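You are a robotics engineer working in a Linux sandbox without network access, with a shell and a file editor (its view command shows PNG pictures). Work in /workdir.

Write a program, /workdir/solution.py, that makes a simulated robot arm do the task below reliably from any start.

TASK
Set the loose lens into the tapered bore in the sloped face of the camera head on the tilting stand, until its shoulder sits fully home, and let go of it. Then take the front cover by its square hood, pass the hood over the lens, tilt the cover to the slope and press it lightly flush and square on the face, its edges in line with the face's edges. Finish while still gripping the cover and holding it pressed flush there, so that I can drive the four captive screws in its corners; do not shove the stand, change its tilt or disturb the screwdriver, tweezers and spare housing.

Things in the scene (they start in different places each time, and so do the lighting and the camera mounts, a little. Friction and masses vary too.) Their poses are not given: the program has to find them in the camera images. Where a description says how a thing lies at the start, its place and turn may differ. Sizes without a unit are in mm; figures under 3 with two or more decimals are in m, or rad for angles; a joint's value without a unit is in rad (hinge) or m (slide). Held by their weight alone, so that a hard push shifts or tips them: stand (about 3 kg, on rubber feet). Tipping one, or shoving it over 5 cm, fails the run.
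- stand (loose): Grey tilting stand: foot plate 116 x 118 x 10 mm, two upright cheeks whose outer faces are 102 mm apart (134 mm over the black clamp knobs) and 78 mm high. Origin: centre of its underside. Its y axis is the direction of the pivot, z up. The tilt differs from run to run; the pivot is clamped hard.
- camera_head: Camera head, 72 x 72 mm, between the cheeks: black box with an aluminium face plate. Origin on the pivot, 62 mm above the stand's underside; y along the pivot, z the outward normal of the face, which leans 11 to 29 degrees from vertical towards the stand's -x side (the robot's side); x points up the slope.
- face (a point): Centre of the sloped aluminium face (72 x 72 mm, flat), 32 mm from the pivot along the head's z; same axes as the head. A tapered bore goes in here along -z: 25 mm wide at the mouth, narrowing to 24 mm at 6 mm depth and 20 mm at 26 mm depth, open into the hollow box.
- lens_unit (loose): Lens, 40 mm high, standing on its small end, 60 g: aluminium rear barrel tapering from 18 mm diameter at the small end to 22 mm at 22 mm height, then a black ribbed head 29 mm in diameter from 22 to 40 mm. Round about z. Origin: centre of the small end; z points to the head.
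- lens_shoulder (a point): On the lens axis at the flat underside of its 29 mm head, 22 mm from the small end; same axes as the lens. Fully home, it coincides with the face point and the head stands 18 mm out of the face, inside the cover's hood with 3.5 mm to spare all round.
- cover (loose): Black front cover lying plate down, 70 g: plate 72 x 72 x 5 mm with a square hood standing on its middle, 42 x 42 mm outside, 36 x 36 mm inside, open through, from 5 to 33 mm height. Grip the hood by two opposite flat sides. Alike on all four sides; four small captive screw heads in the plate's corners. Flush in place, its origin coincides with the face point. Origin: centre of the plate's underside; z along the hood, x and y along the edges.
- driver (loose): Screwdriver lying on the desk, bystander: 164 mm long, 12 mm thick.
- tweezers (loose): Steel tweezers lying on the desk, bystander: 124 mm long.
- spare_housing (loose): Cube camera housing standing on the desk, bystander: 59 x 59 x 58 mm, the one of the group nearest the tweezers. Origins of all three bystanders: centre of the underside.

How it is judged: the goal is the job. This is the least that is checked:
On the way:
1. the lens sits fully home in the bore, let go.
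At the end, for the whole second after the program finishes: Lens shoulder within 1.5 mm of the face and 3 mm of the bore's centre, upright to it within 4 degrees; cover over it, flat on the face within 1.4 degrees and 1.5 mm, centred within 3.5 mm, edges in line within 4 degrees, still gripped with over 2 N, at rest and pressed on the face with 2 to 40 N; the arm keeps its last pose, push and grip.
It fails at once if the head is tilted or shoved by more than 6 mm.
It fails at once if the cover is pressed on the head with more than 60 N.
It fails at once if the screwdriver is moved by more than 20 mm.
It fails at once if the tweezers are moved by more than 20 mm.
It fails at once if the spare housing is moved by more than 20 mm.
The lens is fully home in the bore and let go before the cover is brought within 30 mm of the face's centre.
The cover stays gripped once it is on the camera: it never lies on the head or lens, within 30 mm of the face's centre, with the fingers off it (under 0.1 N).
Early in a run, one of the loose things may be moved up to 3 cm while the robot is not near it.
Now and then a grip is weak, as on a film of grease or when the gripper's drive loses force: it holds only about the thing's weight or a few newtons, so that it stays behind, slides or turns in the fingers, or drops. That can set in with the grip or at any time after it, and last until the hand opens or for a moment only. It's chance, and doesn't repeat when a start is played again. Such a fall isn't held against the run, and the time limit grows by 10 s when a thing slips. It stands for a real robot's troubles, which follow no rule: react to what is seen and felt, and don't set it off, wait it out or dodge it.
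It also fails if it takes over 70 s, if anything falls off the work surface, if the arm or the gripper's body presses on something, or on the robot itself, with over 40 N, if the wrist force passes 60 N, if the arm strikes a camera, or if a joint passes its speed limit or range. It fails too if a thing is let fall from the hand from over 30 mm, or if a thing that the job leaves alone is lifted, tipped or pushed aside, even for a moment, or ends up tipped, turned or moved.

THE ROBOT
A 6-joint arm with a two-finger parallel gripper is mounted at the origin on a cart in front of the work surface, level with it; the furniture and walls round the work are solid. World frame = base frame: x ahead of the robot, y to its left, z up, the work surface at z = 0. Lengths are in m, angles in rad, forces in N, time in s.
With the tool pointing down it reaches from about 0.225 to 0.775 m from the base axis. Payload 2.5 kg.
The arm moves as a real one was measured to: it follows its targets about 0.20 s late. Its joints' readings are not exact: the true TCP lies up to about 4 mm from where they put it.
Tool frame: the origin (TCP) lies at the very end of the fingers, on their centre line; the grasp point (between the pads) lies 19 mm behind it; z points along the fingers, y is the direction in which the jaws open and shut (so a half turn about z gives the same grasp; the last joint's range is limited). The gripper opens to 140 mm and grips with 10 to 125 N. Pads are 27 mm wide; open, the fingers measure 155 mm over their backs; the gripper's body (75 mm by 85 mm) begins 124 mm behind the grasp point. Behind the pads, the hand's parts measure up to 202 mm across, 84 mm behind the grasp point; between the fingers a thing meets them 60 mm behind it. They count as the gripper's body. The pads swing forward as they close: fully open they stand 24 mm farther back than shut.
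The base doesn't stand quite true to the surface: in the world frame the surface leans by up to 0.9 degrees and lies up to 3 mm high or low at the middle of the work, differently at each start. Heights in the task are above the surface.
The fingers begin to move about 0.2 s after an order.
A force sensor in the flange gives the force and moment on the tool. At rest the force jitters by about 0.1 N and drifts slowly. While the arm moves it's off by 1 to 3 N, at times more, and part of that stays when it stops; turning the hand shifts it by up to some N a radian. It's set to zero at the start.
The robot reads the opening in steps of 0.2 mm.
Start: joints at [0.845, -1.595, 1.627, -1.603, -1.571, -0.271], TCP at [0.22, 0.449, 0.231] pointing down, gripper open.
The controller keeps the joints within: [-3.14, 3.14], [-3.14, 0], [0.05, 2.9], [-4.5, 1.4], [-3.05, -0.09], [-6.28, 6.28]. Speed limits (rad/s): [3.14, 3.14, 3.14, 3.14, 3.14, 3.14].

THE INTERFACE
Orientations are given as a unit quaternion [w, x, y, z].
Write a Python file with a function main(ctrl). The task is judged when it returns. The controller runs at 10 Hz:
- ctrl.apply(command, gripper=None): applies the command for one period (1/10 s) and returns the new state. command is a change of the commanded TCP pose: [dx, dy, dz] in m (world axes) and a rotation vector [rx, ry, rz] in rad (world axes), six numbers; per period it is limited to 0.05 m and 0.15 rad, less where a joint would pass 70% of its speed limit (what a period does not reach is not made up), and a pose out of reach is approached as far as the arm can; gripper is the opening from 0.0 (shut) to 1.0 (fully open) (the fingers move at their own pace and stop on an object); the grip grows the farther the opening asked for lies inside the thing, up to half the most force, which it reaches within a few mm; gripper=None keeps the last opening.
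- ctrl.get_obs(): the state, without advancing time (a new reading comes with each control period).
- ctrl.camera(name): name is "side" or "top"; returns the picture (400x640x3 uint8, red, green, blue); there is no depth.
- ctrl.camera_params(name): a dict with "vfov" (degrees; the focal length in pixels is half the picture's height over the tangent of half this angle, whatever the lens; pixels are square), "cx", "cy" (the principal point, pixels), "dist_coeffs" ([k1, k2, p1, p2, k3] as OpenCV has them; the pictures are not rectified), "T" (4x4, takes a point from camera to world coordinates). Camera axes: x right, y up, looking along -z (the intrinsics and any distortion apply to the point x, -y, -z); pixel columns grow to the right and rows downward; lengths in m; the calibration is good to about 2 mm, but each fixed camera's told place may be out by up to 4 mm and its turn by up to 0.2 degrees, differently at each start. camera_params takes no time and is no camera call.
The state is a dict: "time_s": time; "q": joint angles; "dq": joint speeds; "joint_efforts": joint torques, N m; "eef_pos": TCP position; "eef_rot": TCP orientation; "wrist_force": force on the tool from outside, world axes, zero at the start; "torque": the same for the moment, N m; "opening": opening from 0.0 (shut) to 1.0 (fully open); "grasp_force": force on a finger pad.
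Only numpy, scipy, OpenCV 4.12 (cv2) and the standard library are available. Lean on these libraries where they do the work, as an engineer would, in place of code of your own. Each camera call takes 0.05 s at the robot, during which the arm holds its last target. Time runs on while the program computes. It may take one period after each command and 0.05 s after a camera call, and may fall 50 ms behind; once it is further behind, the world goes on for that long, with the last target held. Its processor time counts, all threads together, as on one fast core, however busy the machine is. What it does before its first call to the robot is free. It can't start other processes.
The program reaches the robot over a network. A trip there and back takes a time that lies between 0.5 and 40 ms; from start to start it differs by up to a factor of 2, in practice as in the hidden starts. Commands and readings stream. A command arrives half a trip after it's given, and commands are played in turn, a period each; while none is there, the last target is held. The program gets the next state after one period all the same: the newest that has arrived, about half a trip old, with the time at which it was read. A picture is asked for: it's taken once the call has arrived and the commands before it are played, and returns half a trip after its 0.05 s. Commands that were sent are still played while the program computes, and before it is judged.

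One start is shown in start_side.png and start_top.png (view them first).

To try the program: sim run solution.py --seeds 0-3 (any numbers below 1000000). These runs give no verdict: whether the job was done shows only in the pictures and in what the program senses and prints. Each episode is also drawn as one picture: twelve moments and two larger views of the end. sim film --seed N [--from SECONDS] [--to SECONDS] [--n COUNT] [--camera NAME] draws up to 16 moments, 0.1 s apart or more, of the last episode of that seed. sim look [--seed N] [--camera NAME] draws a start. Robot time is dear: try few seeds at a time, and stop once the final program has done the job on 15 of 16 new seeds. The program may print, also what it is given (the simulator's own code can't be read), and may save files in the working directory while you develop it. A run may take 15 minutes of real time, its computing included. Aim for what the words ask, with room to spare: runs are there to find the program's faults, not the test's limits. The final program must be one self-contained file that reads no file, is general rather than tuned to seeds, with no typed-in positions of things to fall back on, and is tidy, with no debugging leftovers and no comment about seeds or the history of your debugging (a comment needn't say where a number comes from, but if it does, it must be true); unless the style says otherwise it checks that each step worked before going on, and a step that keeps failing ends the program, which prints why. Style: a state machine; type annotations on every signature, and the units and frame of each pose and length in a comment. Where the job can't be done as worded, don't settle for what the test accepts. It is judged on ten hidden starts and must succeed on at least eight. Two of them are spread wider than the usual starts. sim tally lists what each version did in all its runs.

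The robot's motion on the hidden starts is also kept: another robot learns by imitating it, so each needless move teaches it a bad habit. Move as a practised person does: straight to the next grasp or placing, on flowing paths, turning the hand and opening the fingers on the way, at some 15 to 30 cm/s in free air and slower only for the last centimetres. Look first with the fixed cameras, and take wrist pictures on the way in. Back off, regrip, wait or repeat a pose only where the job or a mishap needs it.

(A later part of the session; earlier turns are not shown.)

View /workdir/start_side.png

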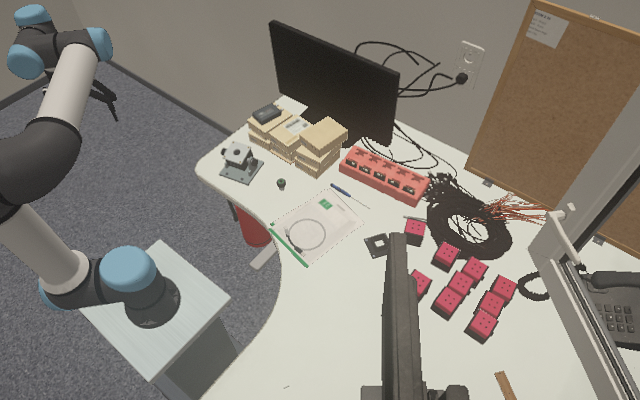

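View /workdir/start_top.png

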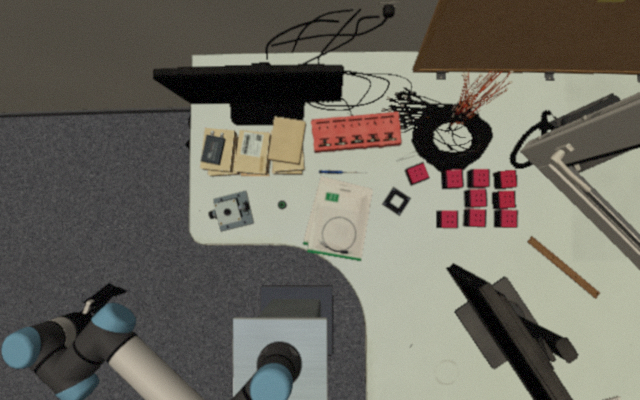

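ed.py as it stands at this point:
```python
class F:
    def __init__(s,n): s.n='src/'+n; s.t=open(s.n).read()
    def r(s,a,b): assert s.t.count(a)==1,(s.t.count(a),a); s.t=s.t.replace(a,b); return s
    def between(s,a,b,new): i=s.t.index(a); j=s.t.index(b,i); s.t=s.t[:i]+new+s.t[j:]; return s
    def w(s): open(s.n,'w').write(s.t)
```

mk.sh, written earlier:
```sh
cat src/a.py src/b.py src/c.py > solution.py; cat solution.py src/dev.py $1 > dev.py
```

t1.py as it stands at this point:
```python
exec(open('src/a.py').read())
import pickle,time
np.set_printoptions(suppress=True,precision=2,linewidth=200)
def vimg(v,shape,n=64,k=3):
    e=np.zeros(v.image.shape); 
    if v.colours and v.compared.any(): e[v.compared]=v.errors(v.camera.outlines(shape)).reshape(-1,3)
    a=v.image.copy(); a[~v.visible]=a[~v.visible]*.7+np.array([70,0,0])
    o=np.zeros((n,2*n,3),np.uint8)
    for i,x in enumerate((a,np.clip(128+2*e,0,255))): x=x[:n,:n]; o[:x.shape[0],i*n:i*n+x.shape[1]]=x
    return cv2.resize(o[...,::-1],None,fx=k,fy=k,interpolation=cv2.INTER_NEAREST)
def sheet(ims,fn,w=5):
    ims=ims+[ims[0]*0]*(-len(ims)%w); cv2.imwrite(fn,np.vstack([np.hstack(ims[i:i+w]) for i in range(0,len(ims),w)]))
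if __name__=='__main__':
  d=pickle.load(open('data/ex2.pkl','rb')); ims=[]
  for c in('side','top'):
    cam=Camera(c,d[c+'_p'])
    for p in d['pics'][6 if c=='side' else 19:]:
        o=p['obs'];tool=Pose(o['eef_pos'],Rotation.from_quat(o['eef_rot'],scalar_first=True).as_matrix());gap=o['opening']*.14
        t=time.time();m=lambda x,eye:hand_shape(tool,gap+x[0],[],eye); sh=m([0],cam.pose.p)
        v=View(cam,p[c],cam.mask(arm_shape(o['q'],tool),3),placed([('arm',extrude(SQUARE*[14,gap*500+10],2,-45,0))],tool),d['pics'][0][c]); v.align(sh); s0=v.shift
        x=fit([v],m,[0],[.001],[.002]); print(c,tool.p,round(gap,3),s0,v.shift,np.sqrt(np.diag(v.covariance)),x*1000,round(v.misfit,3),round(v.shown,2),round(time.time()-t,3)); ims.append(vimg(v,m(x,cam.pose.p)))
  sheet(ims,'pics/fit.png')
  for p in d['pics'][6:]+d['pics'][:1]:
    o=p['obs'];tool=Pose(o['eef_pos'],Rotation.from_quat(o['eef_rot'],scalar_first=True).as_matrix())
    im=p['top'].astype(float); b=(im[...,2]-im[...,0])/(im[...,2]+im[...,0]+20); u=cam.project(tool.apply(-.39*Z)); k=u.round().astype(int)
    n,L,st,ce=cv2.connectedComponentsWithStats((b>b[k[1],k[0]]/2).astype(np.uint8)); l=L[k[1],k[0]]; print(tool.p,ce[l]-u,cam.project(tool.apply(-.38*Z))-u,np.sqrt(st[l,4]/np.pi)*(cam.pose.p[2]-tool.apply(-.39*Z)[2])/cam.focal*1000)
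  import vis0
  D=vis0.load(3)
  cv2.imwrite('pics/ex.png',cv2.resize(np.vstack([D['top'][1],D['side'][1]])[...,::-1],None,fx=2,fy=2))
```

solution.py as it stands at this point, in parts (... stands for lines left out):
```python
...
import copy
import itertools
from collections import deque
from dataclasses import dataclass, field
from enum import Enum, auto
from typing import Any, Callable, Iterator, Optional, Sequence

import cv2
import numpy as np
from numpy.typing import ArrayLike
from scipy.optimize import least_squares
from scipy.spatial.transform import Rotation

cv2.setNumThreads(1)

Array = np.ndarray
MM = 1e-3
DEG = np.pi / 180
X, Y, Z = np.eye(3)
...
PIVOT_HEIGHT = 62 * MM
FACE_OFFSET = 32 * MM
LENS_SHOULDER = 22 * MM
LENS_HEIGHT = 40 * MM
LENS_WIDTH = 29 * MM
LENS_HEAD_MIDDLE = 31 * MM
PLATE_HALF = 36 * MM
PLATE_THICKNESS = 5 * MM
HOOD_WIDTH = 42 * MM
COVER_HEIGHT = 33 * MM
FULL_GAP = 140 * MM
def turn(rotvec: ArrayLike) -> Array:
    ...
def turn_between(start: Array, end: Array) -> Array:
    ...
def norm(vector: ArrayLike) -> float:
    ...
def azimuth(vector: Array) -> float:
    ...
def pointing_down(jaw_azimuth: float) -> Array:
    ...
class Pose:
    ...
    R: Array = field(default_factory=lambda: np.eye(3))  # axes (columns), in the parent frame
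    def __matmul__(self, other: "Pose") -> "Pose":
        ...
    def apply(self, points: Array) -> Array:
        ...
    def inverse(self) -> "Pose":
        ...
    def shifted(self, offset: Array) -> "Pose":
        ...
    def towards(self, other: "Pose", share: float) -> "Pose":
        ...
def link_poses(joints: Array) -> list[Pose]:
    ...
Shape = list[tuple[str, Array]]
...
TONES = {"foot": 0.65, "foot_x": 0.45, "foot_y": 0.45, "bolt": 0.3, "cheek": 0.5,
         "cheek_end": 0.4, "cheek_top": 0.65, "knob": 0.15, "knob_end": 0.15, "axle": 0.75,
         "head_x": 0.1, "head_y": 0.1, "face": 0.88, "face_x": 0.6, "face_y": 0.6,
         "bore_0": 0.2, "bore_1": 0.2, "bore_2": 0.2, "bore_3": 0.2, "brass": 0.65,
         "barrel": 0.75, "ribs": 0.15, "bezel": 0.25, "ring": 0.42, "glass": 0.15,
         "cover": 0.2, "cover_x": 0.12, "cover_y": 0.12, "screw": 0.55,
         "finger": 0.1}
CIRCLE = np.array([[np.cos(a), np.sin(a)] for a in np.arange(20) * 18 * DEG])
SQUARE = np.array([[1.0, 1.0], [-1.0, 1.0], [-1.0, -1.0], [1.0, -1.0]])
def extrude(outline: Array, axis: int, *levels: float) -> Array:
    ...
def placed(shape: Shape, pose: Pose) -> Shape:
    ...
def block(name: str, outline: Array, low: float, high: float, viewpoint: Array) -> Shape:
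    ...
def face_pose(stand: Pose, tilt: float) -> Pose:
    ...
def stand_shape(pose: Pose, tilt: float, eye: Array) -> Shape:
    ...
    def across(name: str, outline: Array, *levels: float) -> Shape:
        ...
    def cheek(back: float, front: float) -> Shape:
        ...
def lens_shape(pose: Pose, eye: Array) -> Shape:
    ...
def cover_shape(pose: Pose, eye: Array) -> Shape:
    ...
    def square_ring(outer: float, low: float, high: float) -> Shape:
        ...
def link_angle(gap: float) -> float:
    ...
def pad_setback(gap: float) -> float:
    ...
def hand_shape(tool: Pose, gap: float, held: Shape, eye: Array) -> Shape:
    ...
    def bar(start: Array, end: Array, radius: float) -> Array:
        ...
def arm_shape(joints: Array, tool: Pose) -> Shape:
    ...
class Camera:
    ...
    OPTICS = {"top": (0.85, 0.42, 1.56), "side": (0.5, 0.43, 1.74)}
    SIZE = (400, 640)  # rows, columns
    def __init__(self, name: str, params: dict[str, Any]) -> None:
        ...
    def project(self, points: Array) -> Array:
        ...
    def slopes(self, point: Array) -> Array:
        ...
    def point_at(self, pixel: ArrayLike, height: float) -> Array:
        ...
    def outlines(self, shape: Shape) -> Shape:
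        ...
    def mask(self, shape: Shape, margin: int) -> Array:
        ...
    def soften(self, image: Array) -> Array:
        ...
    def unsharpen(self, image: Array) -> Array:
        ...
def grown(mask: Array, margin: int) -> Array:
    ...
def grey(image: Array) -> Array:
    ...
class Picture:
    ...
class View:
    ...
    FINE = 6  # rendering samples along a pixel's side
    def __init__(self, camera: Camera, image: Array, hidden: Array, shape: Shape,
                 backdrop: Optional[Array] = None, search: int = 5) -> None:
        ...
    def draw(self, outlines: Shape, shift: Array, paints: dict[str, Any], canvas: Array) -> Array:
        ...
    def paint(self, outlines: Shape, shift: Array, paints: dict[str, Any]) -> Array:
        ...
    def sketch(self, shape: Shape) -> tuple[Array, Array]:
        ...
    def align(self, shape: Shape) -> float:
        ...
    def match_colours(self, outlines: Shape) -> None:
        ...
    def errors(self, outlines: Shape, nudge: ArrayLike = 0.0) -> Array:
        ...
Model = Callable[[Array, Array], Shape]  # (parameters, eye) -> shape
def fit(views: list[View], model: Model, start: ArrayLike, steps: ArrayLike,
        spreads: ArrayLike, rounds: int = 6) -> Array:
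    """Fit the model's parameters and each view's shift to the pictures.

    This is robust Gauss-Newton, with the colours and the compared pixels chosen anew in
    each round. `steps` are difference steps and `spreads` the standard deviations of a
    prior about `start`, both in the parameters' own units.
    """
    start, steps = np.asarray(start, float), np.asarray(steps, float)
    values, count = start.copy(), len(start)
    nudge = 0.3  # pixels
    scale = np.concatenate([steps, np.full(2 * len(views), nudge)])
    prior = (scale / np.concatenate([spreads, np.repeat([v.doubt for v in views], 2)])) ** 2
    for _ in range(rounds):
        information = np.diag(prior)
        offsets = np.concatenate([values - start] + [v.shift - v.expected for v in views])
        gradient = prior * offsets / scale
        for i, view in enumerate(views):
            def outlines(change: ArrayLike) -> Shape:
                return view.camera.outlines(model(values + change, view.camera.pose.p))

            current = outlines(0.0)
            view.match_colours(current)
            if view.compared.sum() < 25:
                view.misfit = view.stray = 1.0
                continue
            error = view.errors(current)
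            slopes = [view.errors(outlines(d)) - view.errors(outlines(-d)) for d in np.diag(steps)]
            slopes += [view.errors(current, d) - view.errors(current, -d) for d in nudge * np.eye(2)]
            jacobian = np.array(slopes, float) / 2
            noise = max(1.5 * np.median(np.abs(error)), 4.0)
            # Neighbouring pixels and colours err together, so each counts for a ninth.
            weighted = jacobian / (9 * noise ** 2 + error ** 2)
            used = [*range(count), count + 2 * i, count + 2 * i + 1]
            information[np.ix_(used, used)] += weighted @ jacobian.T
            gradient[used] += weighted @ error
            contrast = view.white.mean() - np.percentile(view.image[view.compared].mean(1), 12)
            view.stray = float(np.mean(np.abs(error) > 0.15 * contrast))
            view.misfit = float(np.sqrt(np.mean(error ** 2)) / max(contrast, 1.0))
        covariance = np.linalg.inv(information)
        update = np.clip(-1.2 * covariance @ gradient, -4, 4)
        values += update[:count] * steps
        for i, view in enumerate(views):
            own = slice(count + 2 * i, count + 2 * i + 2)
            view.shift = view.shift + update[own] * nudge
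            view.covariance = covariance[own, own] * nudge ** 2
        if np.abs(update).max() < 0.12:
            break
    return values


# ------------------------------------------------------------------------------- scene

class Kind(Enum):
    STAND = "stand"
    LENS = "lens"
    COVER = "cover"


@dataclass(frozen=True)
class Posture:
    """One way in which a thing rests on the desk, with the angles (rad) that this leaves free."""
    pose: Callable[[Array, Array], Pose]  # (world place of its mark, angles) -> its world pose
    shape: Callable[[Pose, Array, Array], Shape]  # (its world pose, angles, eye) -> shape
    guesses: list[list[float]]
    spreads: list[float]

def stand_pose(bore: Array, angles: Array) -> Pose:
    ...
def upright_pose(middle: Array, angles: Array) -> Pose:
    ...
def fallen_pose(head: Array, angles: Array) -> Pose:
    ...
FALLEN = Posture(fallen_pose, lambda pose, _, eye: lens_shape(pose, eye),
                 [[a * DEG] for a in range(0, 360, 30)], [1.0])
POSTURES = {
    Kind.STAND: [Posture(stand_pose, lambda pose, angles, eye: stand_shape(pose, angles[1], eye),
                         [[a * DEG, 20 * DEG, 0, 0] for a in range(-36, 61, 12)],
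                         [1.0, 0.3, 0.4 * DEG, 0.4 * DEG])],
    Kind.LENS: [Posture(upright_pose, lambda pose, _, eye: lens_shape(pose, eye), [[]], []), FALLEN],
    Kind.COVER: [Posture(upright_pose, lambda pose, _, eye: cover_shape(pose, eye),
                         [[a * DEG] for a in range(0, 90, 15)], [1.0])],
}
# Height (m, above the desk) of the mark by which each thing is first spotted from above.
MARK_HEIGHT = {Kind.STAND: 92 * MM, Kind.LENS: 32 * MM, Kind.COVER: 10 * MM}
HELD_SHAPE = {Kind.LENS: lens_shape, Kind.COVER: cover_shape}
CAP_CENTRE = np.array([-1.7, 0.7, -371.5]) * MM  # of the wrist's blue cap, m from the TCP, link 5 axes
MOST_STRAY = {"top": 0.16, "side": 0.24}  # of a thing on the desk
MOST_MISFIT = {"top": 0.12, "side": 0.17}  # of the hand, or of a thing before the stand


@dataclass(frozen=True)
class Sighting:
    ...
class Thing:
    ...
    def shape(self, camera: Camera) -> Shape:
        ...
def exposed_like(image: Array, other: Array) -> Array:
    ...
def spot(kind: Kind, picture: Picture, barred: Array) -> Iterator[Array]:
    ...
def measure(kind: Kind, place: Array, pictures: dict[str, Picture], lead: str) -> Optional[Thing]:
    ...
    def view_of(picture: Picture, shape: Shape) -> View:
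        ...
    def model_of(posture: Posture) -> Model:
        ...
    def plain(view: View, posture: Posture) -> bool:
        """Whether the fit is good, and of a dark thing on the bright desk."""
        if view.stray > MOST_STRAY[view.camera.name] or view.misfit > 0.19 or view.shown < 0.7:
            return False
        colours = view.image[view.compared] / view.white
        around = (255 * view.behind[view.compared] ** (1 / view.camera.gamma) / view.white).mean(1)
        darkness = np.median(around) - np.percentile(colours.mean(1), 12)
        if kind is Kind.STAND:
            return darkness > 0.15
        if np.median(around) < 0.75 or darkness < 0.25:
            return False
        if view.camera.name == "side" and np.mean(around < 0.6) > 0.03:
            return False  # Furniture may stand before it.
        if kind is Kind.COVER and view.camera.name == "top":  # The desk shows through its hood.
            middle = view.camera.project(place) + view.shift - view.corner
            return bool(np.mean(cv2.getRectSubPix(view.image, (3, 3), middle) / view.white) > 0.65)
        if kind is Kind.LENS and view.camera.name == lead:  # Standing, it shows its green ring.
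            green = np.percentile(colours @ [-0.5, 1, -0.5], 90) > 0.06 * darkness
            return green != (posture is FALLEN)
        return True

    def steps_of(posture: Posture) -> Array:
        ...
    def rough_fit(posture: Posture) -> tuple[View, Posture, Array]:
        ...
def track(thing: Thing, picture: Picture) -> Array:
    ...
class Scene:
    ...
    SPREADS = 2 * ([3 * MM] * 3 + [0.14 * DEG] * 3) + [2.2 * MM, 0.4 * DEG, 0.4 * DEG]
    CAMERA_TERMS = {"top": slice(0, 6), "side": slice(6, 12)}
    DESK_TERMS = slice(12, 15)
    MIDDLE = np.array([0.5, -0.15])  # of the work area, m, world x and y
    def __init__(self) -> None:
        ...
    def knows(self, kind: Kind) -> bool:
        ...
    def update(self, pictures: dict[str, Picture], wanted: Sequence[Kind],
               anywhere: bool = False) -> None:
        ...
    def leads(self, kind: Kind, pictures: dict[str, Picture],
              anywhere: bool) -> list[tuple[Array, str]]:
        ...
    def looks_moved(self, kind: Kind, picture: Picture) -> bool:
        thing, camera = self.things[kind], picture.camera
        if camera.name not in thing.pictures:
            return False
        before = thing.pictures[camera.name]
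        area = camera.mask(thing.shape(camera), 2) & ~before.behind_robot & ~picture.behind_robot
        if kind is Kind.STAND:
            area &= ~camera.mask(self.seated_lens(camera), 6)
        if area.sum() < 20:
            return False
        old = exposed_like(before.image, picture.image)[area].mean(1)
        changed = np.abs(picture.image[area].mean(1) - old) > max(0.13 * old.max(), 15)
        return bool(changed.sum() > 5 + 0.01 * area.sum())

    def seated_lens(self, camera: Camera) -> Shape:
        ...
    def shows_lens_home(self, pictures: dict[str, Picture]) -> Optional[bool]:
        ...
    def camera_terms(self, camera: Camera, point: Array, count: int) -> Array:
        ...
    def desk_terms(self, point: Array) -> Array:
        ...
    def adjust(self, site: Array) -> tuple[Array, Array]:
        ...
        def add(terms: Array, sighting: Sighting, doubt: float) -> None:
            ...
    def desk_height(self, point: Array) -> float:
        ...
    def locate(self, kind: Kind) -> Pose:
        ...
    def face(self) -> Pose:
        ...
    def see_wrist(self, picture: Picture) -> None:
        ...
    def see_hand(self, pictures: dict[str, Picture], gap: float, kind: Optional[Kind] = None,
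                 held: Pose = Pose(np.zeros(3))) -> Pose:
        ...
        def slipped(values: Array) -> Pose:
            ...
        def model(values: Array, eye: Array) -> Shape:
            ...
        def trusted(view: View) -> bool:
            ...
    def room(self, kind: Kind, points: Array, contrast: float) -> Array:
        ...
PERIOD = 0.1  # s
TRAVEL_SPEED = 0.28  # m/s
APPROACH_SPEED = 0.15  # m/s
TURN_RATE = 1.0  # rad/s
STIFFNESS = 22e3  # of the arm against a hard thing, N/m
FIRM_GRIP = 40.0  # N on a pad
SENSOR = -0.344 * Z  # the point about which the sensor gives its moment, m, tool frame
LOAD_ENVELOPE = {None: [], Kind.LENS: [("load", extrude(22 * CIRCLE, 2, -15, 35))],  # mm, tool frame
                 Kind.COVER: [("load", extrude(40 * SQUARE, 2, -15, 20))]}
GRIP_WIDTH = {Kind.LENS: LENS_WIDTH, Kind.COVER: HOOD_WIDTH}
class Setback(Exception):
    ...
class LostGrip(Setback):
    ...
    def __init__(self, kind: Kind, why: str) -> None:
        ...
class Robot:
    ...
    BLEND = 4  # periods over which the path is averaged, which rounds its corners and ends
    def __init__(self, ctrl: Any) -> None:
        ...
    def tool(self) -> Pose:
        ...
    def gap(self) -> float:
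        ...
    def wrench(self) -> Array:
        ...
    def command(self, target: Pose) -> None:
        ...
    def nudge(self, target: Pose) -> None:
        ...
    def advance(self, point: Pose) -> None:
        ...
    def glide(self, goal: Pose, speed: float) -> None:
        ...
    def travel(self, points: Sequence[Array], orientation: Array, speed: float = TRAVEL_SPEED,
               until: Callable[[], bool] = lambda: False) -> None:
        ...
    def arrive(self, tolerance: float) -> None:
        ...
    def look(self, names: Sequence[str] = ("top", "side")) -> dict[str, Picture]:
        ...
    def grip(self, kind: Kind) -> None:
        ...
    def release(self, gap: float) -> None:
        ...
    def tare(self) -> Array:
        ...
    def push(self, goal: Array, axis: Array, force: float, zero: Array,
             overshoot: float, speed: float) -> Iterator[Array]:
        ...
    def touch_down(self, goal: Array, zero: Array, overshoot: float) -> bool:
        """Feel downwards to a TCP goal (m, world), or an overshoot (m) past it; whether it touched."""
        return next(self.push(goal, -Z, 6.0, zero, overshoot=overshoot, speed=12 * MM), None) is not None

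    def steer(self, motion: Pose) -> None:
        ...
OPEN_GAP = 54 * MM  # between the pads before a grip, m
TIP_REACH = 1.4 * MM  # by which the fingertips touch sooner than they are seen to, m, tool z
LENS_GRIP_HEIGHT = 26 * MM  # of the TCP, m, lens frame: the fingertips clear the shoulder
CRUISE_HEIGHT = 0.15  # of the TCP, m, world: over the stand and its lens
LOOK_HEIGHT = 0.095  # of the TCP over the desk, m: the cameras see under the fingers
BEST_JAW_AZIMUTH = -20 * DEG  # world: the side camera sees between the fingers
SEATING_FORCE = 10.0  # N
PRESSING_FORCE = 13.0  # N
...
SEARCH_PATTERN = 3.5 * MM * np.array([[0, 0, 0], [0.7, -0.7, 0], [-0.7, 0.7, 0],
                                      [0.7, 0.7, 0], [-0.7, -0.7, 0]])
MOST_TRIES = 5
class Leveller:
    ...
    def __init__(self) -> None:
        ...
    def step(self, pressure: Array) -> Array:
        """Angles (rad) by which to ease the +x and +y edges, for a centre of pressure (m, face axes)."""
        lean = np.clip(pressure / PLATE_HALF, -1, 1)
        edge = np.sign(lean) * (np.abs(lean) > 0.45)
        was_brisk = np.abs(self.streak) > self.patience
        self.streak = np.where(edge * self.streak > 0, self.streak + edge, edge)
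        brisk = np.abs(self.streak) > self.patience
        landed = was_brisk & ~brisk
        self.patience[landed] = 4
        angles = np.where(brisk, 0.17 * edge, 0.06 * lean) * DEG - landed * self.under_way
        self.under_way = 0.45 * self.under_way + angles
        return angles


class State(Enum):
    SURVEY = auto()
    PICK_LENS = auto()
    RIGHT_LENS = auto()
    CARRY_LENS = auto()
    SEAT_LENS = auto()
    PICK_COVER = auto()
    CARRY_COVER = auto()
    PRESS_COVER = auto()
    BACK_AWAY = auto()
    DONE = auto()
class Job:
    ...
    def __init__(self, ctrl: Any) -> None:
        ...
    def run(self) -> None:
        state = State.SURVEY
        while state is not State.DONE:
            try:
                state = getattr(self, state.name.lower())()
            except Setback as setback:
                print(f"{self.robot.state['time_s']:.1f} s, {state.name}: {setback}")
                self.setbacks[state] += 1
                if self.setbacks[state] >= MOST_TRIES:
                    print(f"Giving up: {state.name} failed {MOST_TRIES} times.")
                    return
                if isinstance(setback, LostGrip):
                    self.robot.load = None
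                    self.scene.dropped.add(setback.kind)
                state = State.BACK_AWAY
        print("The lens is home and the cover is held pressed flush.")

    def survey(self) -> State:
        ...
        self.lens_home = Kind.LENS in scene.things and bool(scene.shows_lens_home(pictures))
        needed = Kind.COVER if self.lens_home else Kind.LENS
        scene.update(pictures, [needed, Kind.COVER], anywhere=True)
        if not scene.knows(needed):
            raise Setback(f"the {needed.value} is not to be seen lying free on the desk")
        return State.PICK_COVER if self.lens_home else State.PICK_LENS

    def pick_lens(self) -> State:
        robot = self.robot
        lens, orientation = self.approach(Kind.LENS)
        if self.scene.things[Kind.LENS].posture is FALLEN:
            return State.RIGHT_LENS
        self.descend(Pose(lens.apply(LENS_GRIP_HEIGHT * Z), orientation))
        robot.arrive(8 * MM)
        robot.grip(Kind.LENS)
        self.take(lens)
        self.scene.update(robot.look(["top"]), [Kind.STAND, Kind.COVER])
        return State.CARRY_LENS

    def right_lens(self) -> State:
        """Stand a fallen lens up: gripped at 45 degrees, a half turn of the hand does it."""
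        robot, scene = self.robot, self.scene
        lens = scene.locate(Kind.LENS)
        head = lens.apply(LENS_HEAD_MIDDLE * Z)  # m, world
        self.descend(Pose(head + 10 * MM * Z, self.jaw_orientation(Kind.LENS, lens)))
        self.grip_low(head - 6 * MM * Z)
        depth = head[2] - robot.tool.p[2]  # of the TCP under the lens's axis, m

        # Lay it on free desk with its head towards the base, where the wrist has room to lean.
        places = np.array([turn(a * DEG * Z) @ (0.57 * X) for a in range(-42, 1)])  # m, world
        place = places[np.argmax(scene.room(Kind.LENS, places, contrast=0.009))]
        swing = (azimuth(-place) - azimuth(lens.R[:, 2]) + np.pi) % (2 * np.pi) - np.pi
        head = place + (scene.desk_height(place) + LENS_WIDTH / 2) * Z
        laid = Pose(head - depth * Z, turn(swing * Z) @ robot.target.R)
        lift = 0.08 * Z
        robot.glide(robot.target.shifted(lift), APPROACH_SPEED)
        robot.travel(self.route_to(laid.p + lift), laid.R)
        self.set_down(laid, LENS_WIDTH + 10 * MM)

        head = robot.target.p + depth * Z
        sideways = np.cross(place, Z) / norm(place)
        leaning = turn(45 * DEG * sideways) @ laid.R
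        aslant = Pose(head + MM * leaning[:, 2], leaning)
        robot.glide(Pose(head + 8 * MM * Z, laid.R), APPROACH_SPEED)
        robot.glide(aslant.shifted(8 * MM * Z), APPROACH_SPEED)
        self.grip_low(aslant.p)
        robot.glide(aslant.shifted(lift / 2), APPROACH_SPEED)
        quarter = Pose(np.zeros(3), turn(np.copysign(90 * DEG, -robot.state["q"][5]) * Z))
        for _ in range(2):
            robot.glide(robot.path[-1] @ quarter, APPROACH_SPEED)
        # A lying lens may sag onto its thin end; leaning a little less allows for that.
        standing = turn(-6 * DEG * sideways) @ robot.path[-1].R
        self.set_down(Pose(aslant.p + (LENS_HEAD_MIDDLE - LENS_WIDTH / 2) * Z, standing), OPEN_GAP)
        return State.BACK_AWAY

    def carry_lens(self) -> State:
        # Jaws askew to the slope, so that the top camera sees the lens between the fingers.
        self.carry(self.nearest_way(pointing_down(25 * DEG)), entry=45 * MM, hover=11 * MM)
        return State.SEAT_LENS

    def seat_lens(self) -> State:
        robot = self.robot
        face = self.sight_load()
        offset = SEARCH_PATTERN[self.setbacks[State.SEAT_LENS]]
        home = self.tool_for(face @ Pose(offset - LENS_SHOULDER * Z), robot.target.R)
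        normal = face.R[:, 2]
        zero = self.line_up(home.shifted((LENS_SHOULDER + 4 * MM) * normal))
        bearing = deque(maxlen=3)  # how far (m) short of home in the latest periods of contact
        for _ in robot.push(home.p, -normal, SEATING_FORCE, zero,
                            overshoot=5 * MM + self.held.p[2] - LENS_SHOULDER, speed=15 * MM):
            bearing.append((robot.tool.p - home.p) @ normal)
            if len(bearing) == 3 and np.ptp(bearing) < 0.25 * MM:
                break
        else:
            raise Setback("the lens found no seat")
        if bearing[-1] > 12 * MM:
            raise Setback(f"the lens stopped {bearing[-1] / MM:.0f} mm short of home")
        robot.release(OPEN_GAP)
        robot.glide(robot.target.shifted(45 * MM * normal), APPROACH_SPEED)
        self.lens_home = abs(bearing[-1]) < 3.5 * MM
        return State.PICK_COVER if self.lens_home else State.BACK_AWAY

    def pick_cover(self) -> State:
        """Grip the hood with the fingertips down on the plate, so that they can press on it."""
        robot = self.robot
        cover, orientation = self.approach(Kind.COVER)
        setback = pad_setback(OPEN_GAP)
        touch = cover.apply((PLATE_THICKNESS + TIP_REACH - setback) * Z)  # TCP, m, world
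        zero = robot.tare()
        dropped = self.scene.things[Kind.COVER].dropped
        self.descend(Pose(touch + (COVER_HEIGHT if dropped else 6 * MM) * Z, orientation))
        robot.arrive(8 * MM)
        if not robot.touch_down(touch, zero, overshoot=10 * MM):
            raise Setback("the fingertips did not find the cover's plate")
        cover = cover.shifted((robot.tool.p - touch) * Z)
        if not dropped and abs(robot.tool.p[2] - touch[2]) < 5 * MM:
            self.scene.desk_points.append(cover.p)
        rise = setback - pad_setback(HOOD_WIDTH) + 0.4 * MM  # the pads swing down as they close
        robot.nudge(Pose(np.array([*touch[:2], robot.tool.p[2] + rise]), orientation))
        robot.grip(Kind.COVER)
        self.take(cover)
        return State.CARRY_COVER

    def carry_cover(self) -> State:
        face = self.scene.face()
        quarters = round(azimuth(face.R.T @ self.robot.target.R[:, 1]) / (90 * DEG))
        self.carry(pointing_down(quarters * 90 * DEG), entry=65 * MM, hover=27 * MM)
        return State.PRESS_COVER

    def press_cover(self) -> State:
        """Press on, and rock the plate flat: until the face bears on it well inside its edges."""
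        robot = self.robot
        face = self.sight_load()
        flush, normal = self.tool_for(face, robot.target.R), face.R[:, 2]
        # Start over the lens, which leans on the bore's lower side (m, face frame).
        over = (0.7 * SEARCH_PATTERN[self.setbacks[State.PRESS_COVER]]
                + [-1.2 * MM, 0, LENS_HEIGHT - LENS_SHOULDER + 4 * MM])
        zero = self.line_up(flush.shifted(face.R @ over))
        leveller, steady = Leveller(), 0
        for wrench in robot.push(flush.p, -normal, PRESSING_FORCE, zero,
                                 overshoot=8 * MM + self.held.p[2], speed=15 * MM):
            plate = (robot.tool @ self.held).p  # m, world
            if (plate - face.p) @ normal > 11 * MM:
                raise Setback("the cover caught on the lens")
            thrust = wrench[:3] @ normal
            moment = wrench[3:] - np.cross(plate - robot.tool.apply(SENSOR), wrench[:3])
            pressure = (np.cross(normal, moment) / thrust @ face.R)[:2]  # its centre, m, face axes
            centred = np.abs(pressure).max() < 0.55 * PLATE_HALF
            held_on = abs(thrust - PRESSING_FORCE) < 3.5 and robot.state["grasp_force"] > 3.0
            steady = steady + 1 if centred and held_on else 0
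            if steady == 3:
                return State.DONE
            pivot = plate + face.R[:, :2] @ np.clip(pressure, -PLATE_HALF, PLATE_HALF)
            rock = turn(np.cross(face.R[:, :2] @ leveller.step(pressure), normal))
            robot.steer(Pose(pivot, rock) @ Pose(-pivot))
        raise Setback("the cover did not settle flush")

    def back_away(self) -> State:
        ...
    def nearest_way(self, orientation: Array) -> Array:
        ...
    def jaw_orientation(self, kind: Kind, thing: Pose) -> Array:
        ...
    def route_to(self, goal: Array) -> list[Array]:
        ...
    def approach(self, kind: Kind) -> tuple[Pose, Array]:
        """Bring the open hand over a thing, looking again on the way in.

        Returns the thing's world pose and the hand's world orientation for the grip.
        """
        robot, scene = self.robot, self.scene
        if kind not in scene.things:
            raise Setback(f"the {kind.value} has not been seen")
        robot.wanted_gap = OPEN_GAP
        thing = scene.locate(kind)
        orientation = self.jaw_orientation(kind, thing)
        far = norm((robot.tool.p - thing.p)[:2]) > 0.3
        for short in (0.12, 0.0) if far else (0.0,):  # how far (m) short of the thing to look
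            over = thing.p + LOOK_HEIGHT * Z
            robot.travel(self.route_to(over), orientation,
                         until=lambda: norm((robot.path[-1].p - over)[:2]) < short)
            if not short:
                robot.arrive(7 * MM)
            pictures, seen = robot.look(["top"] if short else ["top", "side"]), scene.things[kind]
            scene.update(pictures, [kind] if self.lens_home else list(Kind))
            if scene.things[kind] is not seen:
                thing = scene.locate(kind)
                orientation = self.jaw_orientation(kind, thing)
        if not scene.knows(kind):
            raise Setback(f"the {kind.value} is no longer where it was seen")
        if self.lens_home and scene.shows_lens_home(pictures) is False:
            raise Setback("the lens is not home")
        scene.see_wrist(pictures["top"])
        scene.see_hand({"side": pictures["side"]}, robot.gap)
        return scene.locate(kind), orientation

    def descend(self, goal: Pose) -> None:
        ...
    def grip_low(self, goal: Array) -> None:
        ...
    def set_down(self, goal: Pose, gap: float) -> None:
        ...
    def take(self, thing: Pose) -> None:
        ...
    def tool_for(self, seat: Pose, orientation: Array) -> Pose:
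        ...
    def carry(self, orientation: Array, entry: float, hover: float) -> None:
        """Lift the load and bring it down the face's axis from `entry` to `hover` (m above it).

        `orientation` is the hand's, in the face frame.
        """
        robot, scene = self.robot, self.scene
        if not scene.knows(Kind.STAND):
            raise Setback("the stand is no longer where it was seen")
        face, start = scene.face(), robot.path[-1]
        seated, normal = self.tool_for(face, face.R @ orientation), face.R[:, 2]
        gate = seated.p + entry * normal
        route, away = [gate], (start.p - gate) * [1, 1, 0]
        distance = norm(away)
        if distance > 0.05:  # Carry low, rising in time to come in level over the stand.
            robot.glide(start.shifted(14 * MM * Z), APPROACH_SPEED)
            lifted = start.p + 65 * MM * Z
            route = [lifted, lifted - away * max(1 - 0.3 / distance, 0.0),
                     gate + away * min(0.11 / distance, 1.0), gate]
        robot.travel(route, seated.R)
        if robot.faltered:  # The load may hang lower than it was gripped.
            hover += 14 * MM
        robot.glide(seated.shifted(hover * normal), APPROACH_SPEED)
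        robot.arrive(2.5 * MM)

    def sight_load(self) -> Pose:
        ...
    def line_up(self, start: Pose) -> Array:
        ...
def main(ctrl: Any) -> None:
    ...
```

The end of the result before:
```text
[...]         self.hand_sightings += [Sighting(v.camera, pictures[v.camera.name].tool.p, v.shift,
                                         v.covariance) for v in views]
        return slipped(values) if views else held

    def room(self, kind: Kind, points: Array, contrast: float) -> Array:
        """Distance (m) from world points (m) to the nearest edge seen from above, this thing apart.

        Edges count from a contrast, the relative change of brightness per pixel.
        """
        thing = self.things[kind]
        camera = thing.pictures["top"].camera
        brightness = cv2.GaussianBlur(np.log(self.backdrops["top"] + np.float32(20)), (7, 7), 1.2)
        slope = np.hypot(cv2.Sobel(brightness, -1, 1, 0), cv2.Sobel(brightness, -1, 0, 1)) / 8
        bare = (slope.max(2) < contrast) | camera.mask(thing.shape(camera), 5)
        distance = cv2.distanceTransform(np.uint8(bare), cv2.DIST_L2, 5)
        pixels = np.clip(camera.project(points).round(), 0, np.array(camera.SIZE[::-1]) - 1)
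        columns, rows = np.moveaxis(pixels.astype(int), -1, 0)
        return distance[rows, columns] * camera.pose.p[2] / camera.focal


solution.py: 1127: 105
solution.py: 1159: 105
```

```bash
cd /workdir; python3 - <<'E'
from ed import F
F('a.py').r("from scipy.optimize import least_squares\n","").w()
b=F('b.py')
b.r('''        if kind is Kind.STAND:
            area &= ~camera.mask(self.seated_lens(camera), 6)
''','''        if kind is Kind.STAND:  # The lens and the cover come and go on it and beside it.
            area &= ~camera.mask(self.seated_lens(camera), 6)
            for other in self.things.keys() - {kind}:
                area &= ~camera.mask(self.things[other].shape(camera), 10)
''')
b.r("# of the wrist's blue cap, m from the TCP, link 5 axes","# the wrist's cap, m from the TCP, link 5 axes")
b.r("    guesses: list[list[float]]\n    spreads: list[float]\n","    guesses: list[list[float]]  # angles from which a fit may start, rad\n    spreads: list[float]  # their standard deviations, rad\n")
b.w()
c=F('c.py')
c.r("        return next(self.push(goal, -Z, 6.0, zero, overshoot=overshoot, speed=12 * MM), None) is not None","        contacts = self.push(goal, -Z, 6.0, zero, overshoot=overshoot, speed=12 * MM)\n        return next(contacts, None) is not None")
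c.r("Angles (rad) by which to ease the +x and +y edges, for a centre of pressure (m, face axes).","Angles (rad) that ease the +x and +y edges, for a centre of pressure (m, face axes).")
c.r('''                state = State.BACK_AWAY
        print("The lens is home and the cover is held pressed flush.")
''','''                if state is State.RIGHT_LENS and self.robot.load:
                    print("Giving up: the fallen lens can be neither put down nor seated as held.")
                    return
                state = State.BACK_AWAY
''')
c.r('''            if steady == 3:
''','''            if steady == 3:
                off_centre = norm(face.inverse().apply(plate)[:2])  # m, along the face
                if off_centre > 2.8 * MM:
                    raise Setback(f"the cover landed {off_centre / MM:.1f} mm off centre")
                print(f"Done: holding the cover flush with {thrust:.0f} N, {off_centre / MM:.1f} mm "
                      f"off centre, gripped with {robot.state['grasp_force']:.0f} N.")
''')
c.r("for short in (0.12, 0.0) if far else (0.0,):  # how far (m) short of the thing to look","unsure = kind is Kind.LENS or not scene.knows(kind)  # things get moved early in a run\n        for short in (0.12, 0.0) if far and unsure else (0.0,):  # m short of the thing, to look")
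c.r("lifted = start.p + 65 * MM * Z","lifted = start.p + (75 if start.p[2] < LOOK_HEIGHT else 14) * MM * Z  # TCP, m, world")
c.r("gate = seated.p + entry * normal","gate = seated.p + entry * normal  # TCP, m, world")
c.r("(LENS_SHOULDER + 4 * MM) * normal","(LENS_SHOULDER + 5 * MM) * normal")
c.r("        lift = 0.08 * Z","        lift = 0.08 * Z  # m, world")
c.r("over = thing.p + LOOK_HEIGHT * Z","over = thing.p + LOOK_HEIGHT * Z  # TCP, m, world")
c.r("setback = pad_setback(OPEN_GAP)","recess = pad_setback(OPEN_GAP)  # m, tool z").r("TIP_REACH - setback","TIP_REACH - recess").r("rise = setback - pad_setback(HOOD_WIDTH) + 0.4 * MM  # the","rise = recess - pad_setback(HOOD_WIDTH) + 0.4 * MM  # m: the")
c.r("    def pick_lens(self) -> State:\n",'    def pick_lens(self) -> State:\n        """Grip the standing lens by its head, from above."""\n')
c.r("        # Jaws askew to the slope, so that the top camera sees the lens between the fingers.\n",'        """To the bore, jaws askew to the slope so that the top camera sees between them."""\n')
c.r("    def seat_lens(self) -> State:\n",'    def seat_lens(self) -> State:\n        """Feel the lens in until its shoulder stops it at the expected depth, and let go."""\n')
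c.r("    def carry_cover(self) -> State:\n",'    def carry_cover(self) -> State:\n        """To above the lens, tilted to the slope and squared with the face\'s nearest edges."""\n')
c.w()
E
sh mk.sh src/aft.py; python3 - <<'E'
import ast,re
s=open('solution.py').read();t=ast.parse(s)
for n in ast.walk(t):
    if isinstance(n,ast.FunctionDef):
        assert n.returns and all(a.annotation or a.arg=='self' for a in n.args.args),n.name
print([w for w in set(re.findall(r'\b[A-Z_]{4,}\b|(?<=def )\w+',s)) if len(re.findall(r'\b'+w+r'\b',s,re.I))<2], s.count('\n'))
E
sim run solution.py --seeds 200-207 | grep -v drawn
```

```text
['MORPH_ELLIPSE', 'MORPH_OPEN', 'CC_STAT_AREA', 'TM_CCORR', 'INPAINT_NS', 'main', '__matmul__', 'INTER_AREA'] 1535
seed 200: ran (24.02 s, 1.27 s of it while the program computed)
  peaks (forces smoothed over 0.04 s; joint_speed as a share of its limit): {'wrist_N': 18.01, 'joint_speed': 0.25}
  printed:
    Done: holding the cover flush with 14 N, 0.7 mm off centre, gripped with 65 N.
seed 201: ran (25.32 s, 1.31 s of it while the program computed)
  peaks (forces smoothed over 0.04 s; joint_speed as a share of its limit): {'wrist_N': 23.95, 'joint_speed': 0.43}
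  printed:
    Done: holding the cover flush with 12 N, 0.5 mm off centre, gripped with 64 N.
seed 202: ran (25.72 s, 1.29 s of it while the program computed)
  peaks (forces smoothed over 0.04 s; joint_speed as a share of its limit): {'wrist_N': 17.44, 'joint_speed': 0.36}
  printed:
    Done: holding the cover flush with 12 N, 0.6 mm off centre, gripped with 64 N.
seed 203: ran (24.34 s, 1.09 s of it while the program computed)
  peaks (forces smoothed over 0.04 s; joint_speed as a share of its limit): {'wrist_N': 25.28, 'joint_speed': 0.33}
  printed:
    Done: holding the cover flush with 14 N, 0.5 mm off centre, gripped with 65 N.
seed 204: ran (29.57 s, 1.59 s of it while the program computed)
  peaks (forces smoothed over 0.04 s; joint_speed as a share of its limit): {'wrist_N': 13.78, 'joint_speed': 0.28}
  printed:
    4.7 s, PICK_LENS: the lens is no longer where it was seen
    Done: holding the cover flush with 14 N, 0.4 mm off centre, gripped with 66 N.
seed 205: ran (23.82 s, 1.18 s of it while the program computed)
  peaks (forces smoothed over 0.04 s; joint_speed as a share of its limit): {'wrist_N': 15.22, 'joint_speed': 0.29}
  printed:
    Done: holding the cover flush with 13 N, 0.4 mm off centre, gripped with 64 N.
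seed 206: ran (23.37 s, 1.21 s of it while the program computed)
  peaks (forces smoothed over 0.04 s; joint_speed as a share of its limit): {'wrist_N': 28.77, 'joint_speed': 0.27}
  printed:
    Done: holding the cover flush with 15 N, 0.6 mm off centre, gripped with 65 N.
seed 207: ran (23.75 s, 1.14 s of it while the program computed)
  peaks (forces smoothed over 0.04 s; joint_speed as a share of its limit): {'wrist_N': 22.78, 'joint_speed': 0.29}
  printed:
    Done: holding the cover flush with 16 N, 0.6 mm off centre, gripped with 64 N.
8 run
```

```bash
cd /workdir; sim run solution.py --seeds 208-215 | grep -v drawn; sim tally | tail -8; python3 - <<'E'
import cv2,glob,numpy as np
ims=[]
for s in range(200,216):
    i=cv2.imread(glob.glob(f'pics/film_*_{s}.png')[0]); a=cv2.resize(np.hstack([i[860:950,135:245],i[805:895,765:875]]),None,fx=2.2,fy=2.2,interpolation=cv2.INTER_CUBIC); cv2.putText(a,str(s),(3,18),0,.6,(0,0,255),2); ims.append(a)
cv2.imwrite('pics/ex.png',np.vstack([np.hstack(ims[i:i+4]) for i in range(0,16,4)]))
E
```

View /workdir/pics/ex.png

```text
seed 208: ran (26.15 s, 1.19 s of it while the program computed)
  peaks (forces smoothed over 0.04 s; joint_speed as a share of its limit): {'wrist_N': 22.71, 'joint_speed': 0.28}
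  printed:
    Done: holding the cover flush with 12 N, 0.6 mm off centre, gripped with 64 N.
seed 209: ran (23.89 s, 1.34 s of it while the program computed)
  peaks (forces smoothed over 0.04 s; joint_speed as a share of its limit): {'wrist_N': 23.28, 'joint_speed': 0.3}
  printed:
    Done: holding the cover flush with 12 N, 0.4 mm off centre, gripped with 64 N.
seed 210: ran (25.3 s, 1.12 s of it while the program computed)
  peaks (forces smoothed over 0.04 s; joint_speed as a share of its limit): {'wrist_N': 15.22, 'joint_speed': 0.29}
  printed:
    Done: holding the cover flush with 13 N, 0.2 mm off centre, gripped with 64 N.
seed 211: ran (25.01 s, 1.25 s of it while the program computed)
  peaks (forces smoothed over 0.04 s; joint_speed as a share of its limit): {'wrist_N': 13.3, 'joint_speed': 0.22}
  printed:
    Done: holding the cover flush with 13 N, 0.3 mm off centre, gripped with 65 N.
seed 212: ran (23.8 s, 1.23 s of it while the program computed)
  peaks (forces smoothed over 0.04 s; joint_speed as a share of its limit): {'wrist_N': 17.63, 'joint_speed': 0.31}
  printed:
    Done: holding the cover flush with 13 N, 0.7 mm off centre, gripped with 65 N.
seed 213: ran (24.1 s, 1.06 s of it while the program computed)
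  peaks (forces smoothed over 0.04 s; joint_speed as a share of its limit): {'wrist_N': 25.34, 'joint_speed': 0.25}
  printed:
    Done: holding the cover flush with 13 N, 0.2 mm off centre, gripped with 65 N.
seed 214: ran (25.84 s, 1.2 s of it while the program computed)
  peaks (forces smoothed over 0.04 s; joint_speed as a share of its limit): {'wrist_N': 19.28, 'joint_speed': 0.31}
  printed:
    Done: holding the cover flush with 14 N, 0.5 mm off centre, gripped with 65 N.
seed 215: ran (25.27 s, 1.25 s of it while the program computed)
  peaks (forces smoothed over 0.04 s; joint_speed as a share of its limit): {'wrist_N': 17.72, 'joint_speed': 0.27}
  printed:
    Done: holding the cover flush with 12 N, 0.6 mm off centre, gripped with 65 N.
8 run
version 9, dev.py: 2 runs, on seeds 8-9; peak wrist force 25 N, highest fall 2 mm, largest shift of a thing to be left alone 0 mm
version 10, dev.py: 4 runs, on seeds 5,7,10-11; peak wrist force 26 N, highest fall 0 mm, largest shift of a thing to be left alone 0 mm
version 11, dev.py: 2 runs, on seeds 8-9; peak wrist force 68 N, highest fall 2 mm, largest shift of a thing to be left alone 0 mm
version 12, dev.py: 2 runs, on seeds 6,9; peak wrist force 36 N, highest fall 3 mm, largest shift of a thing to be left alone 0 mm
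version 13, dev.py: 1 runs, on seeds 6; peak wrist force 19 N, highest fall 2 mm, largest shift of a thing to be left alone 0 mm
version 14, dev.py: 8 runs, on seeds 12-19; peak wrist force 24 N, highest fall 0 mm, largest shift of a thing to be left alone 0 mm
version 15, dev.py: 1 runs, on seeds 143; peak wrist force 32 N, highest fall 0 mm, largest shift of a thing to be left alone 0 mm
version 16, solution.py as it stands: 16 runs, on seeds 200-215; peak wrist force 29 N, highest fall 1 mm, largest shift of a thing to be left alone 0 mm
```

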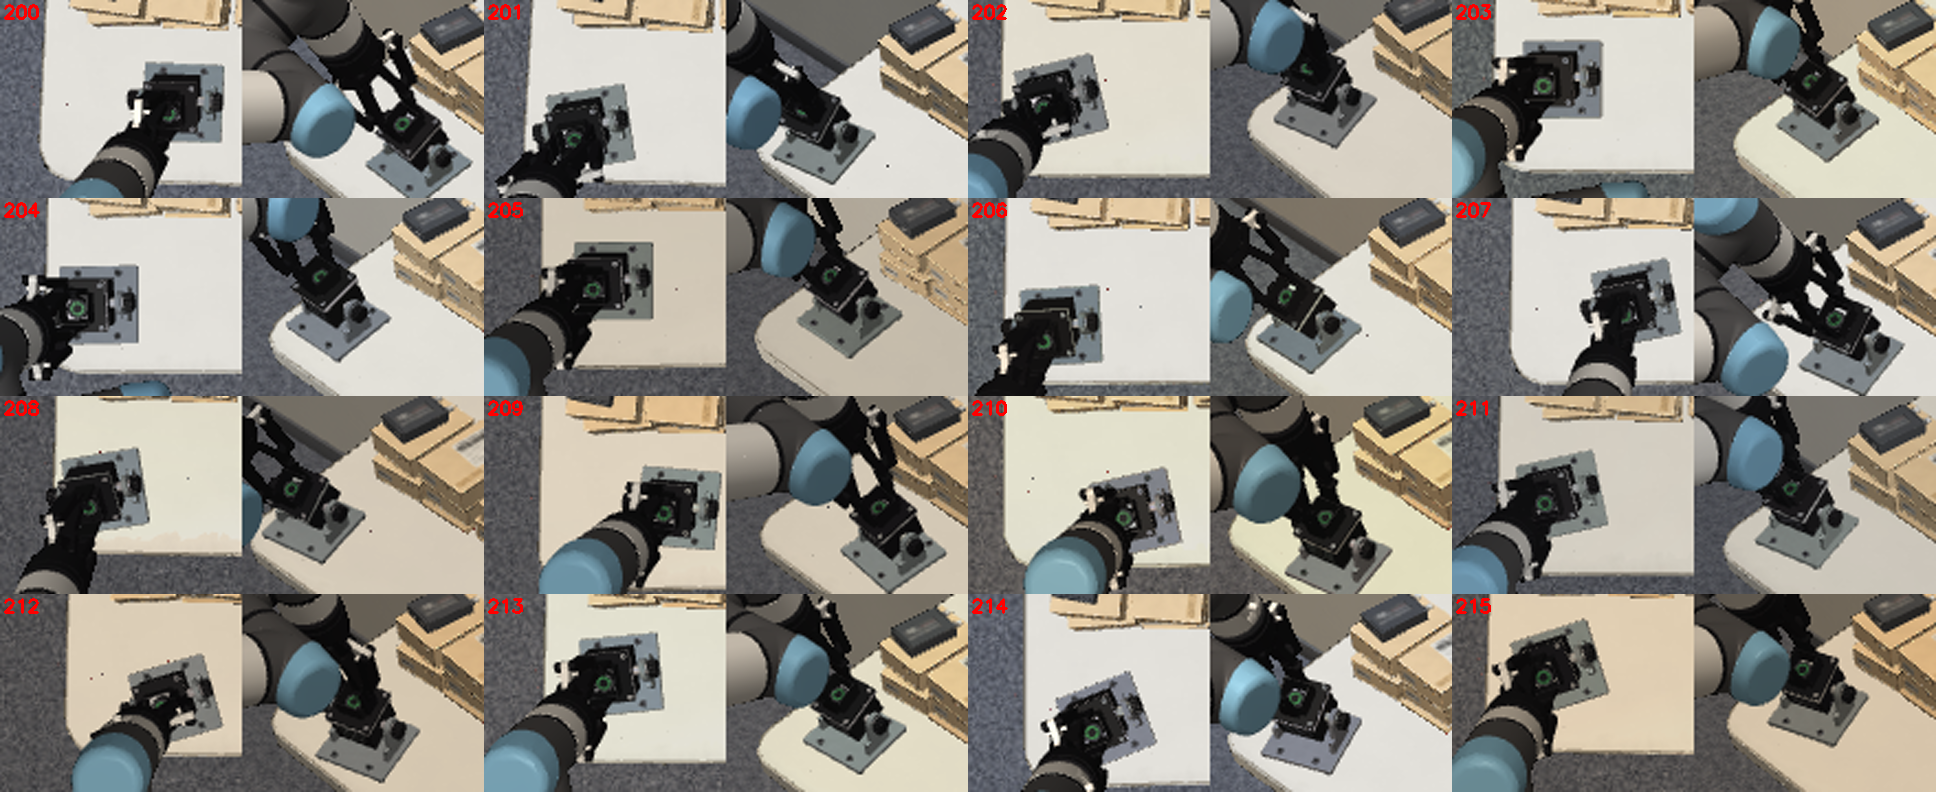

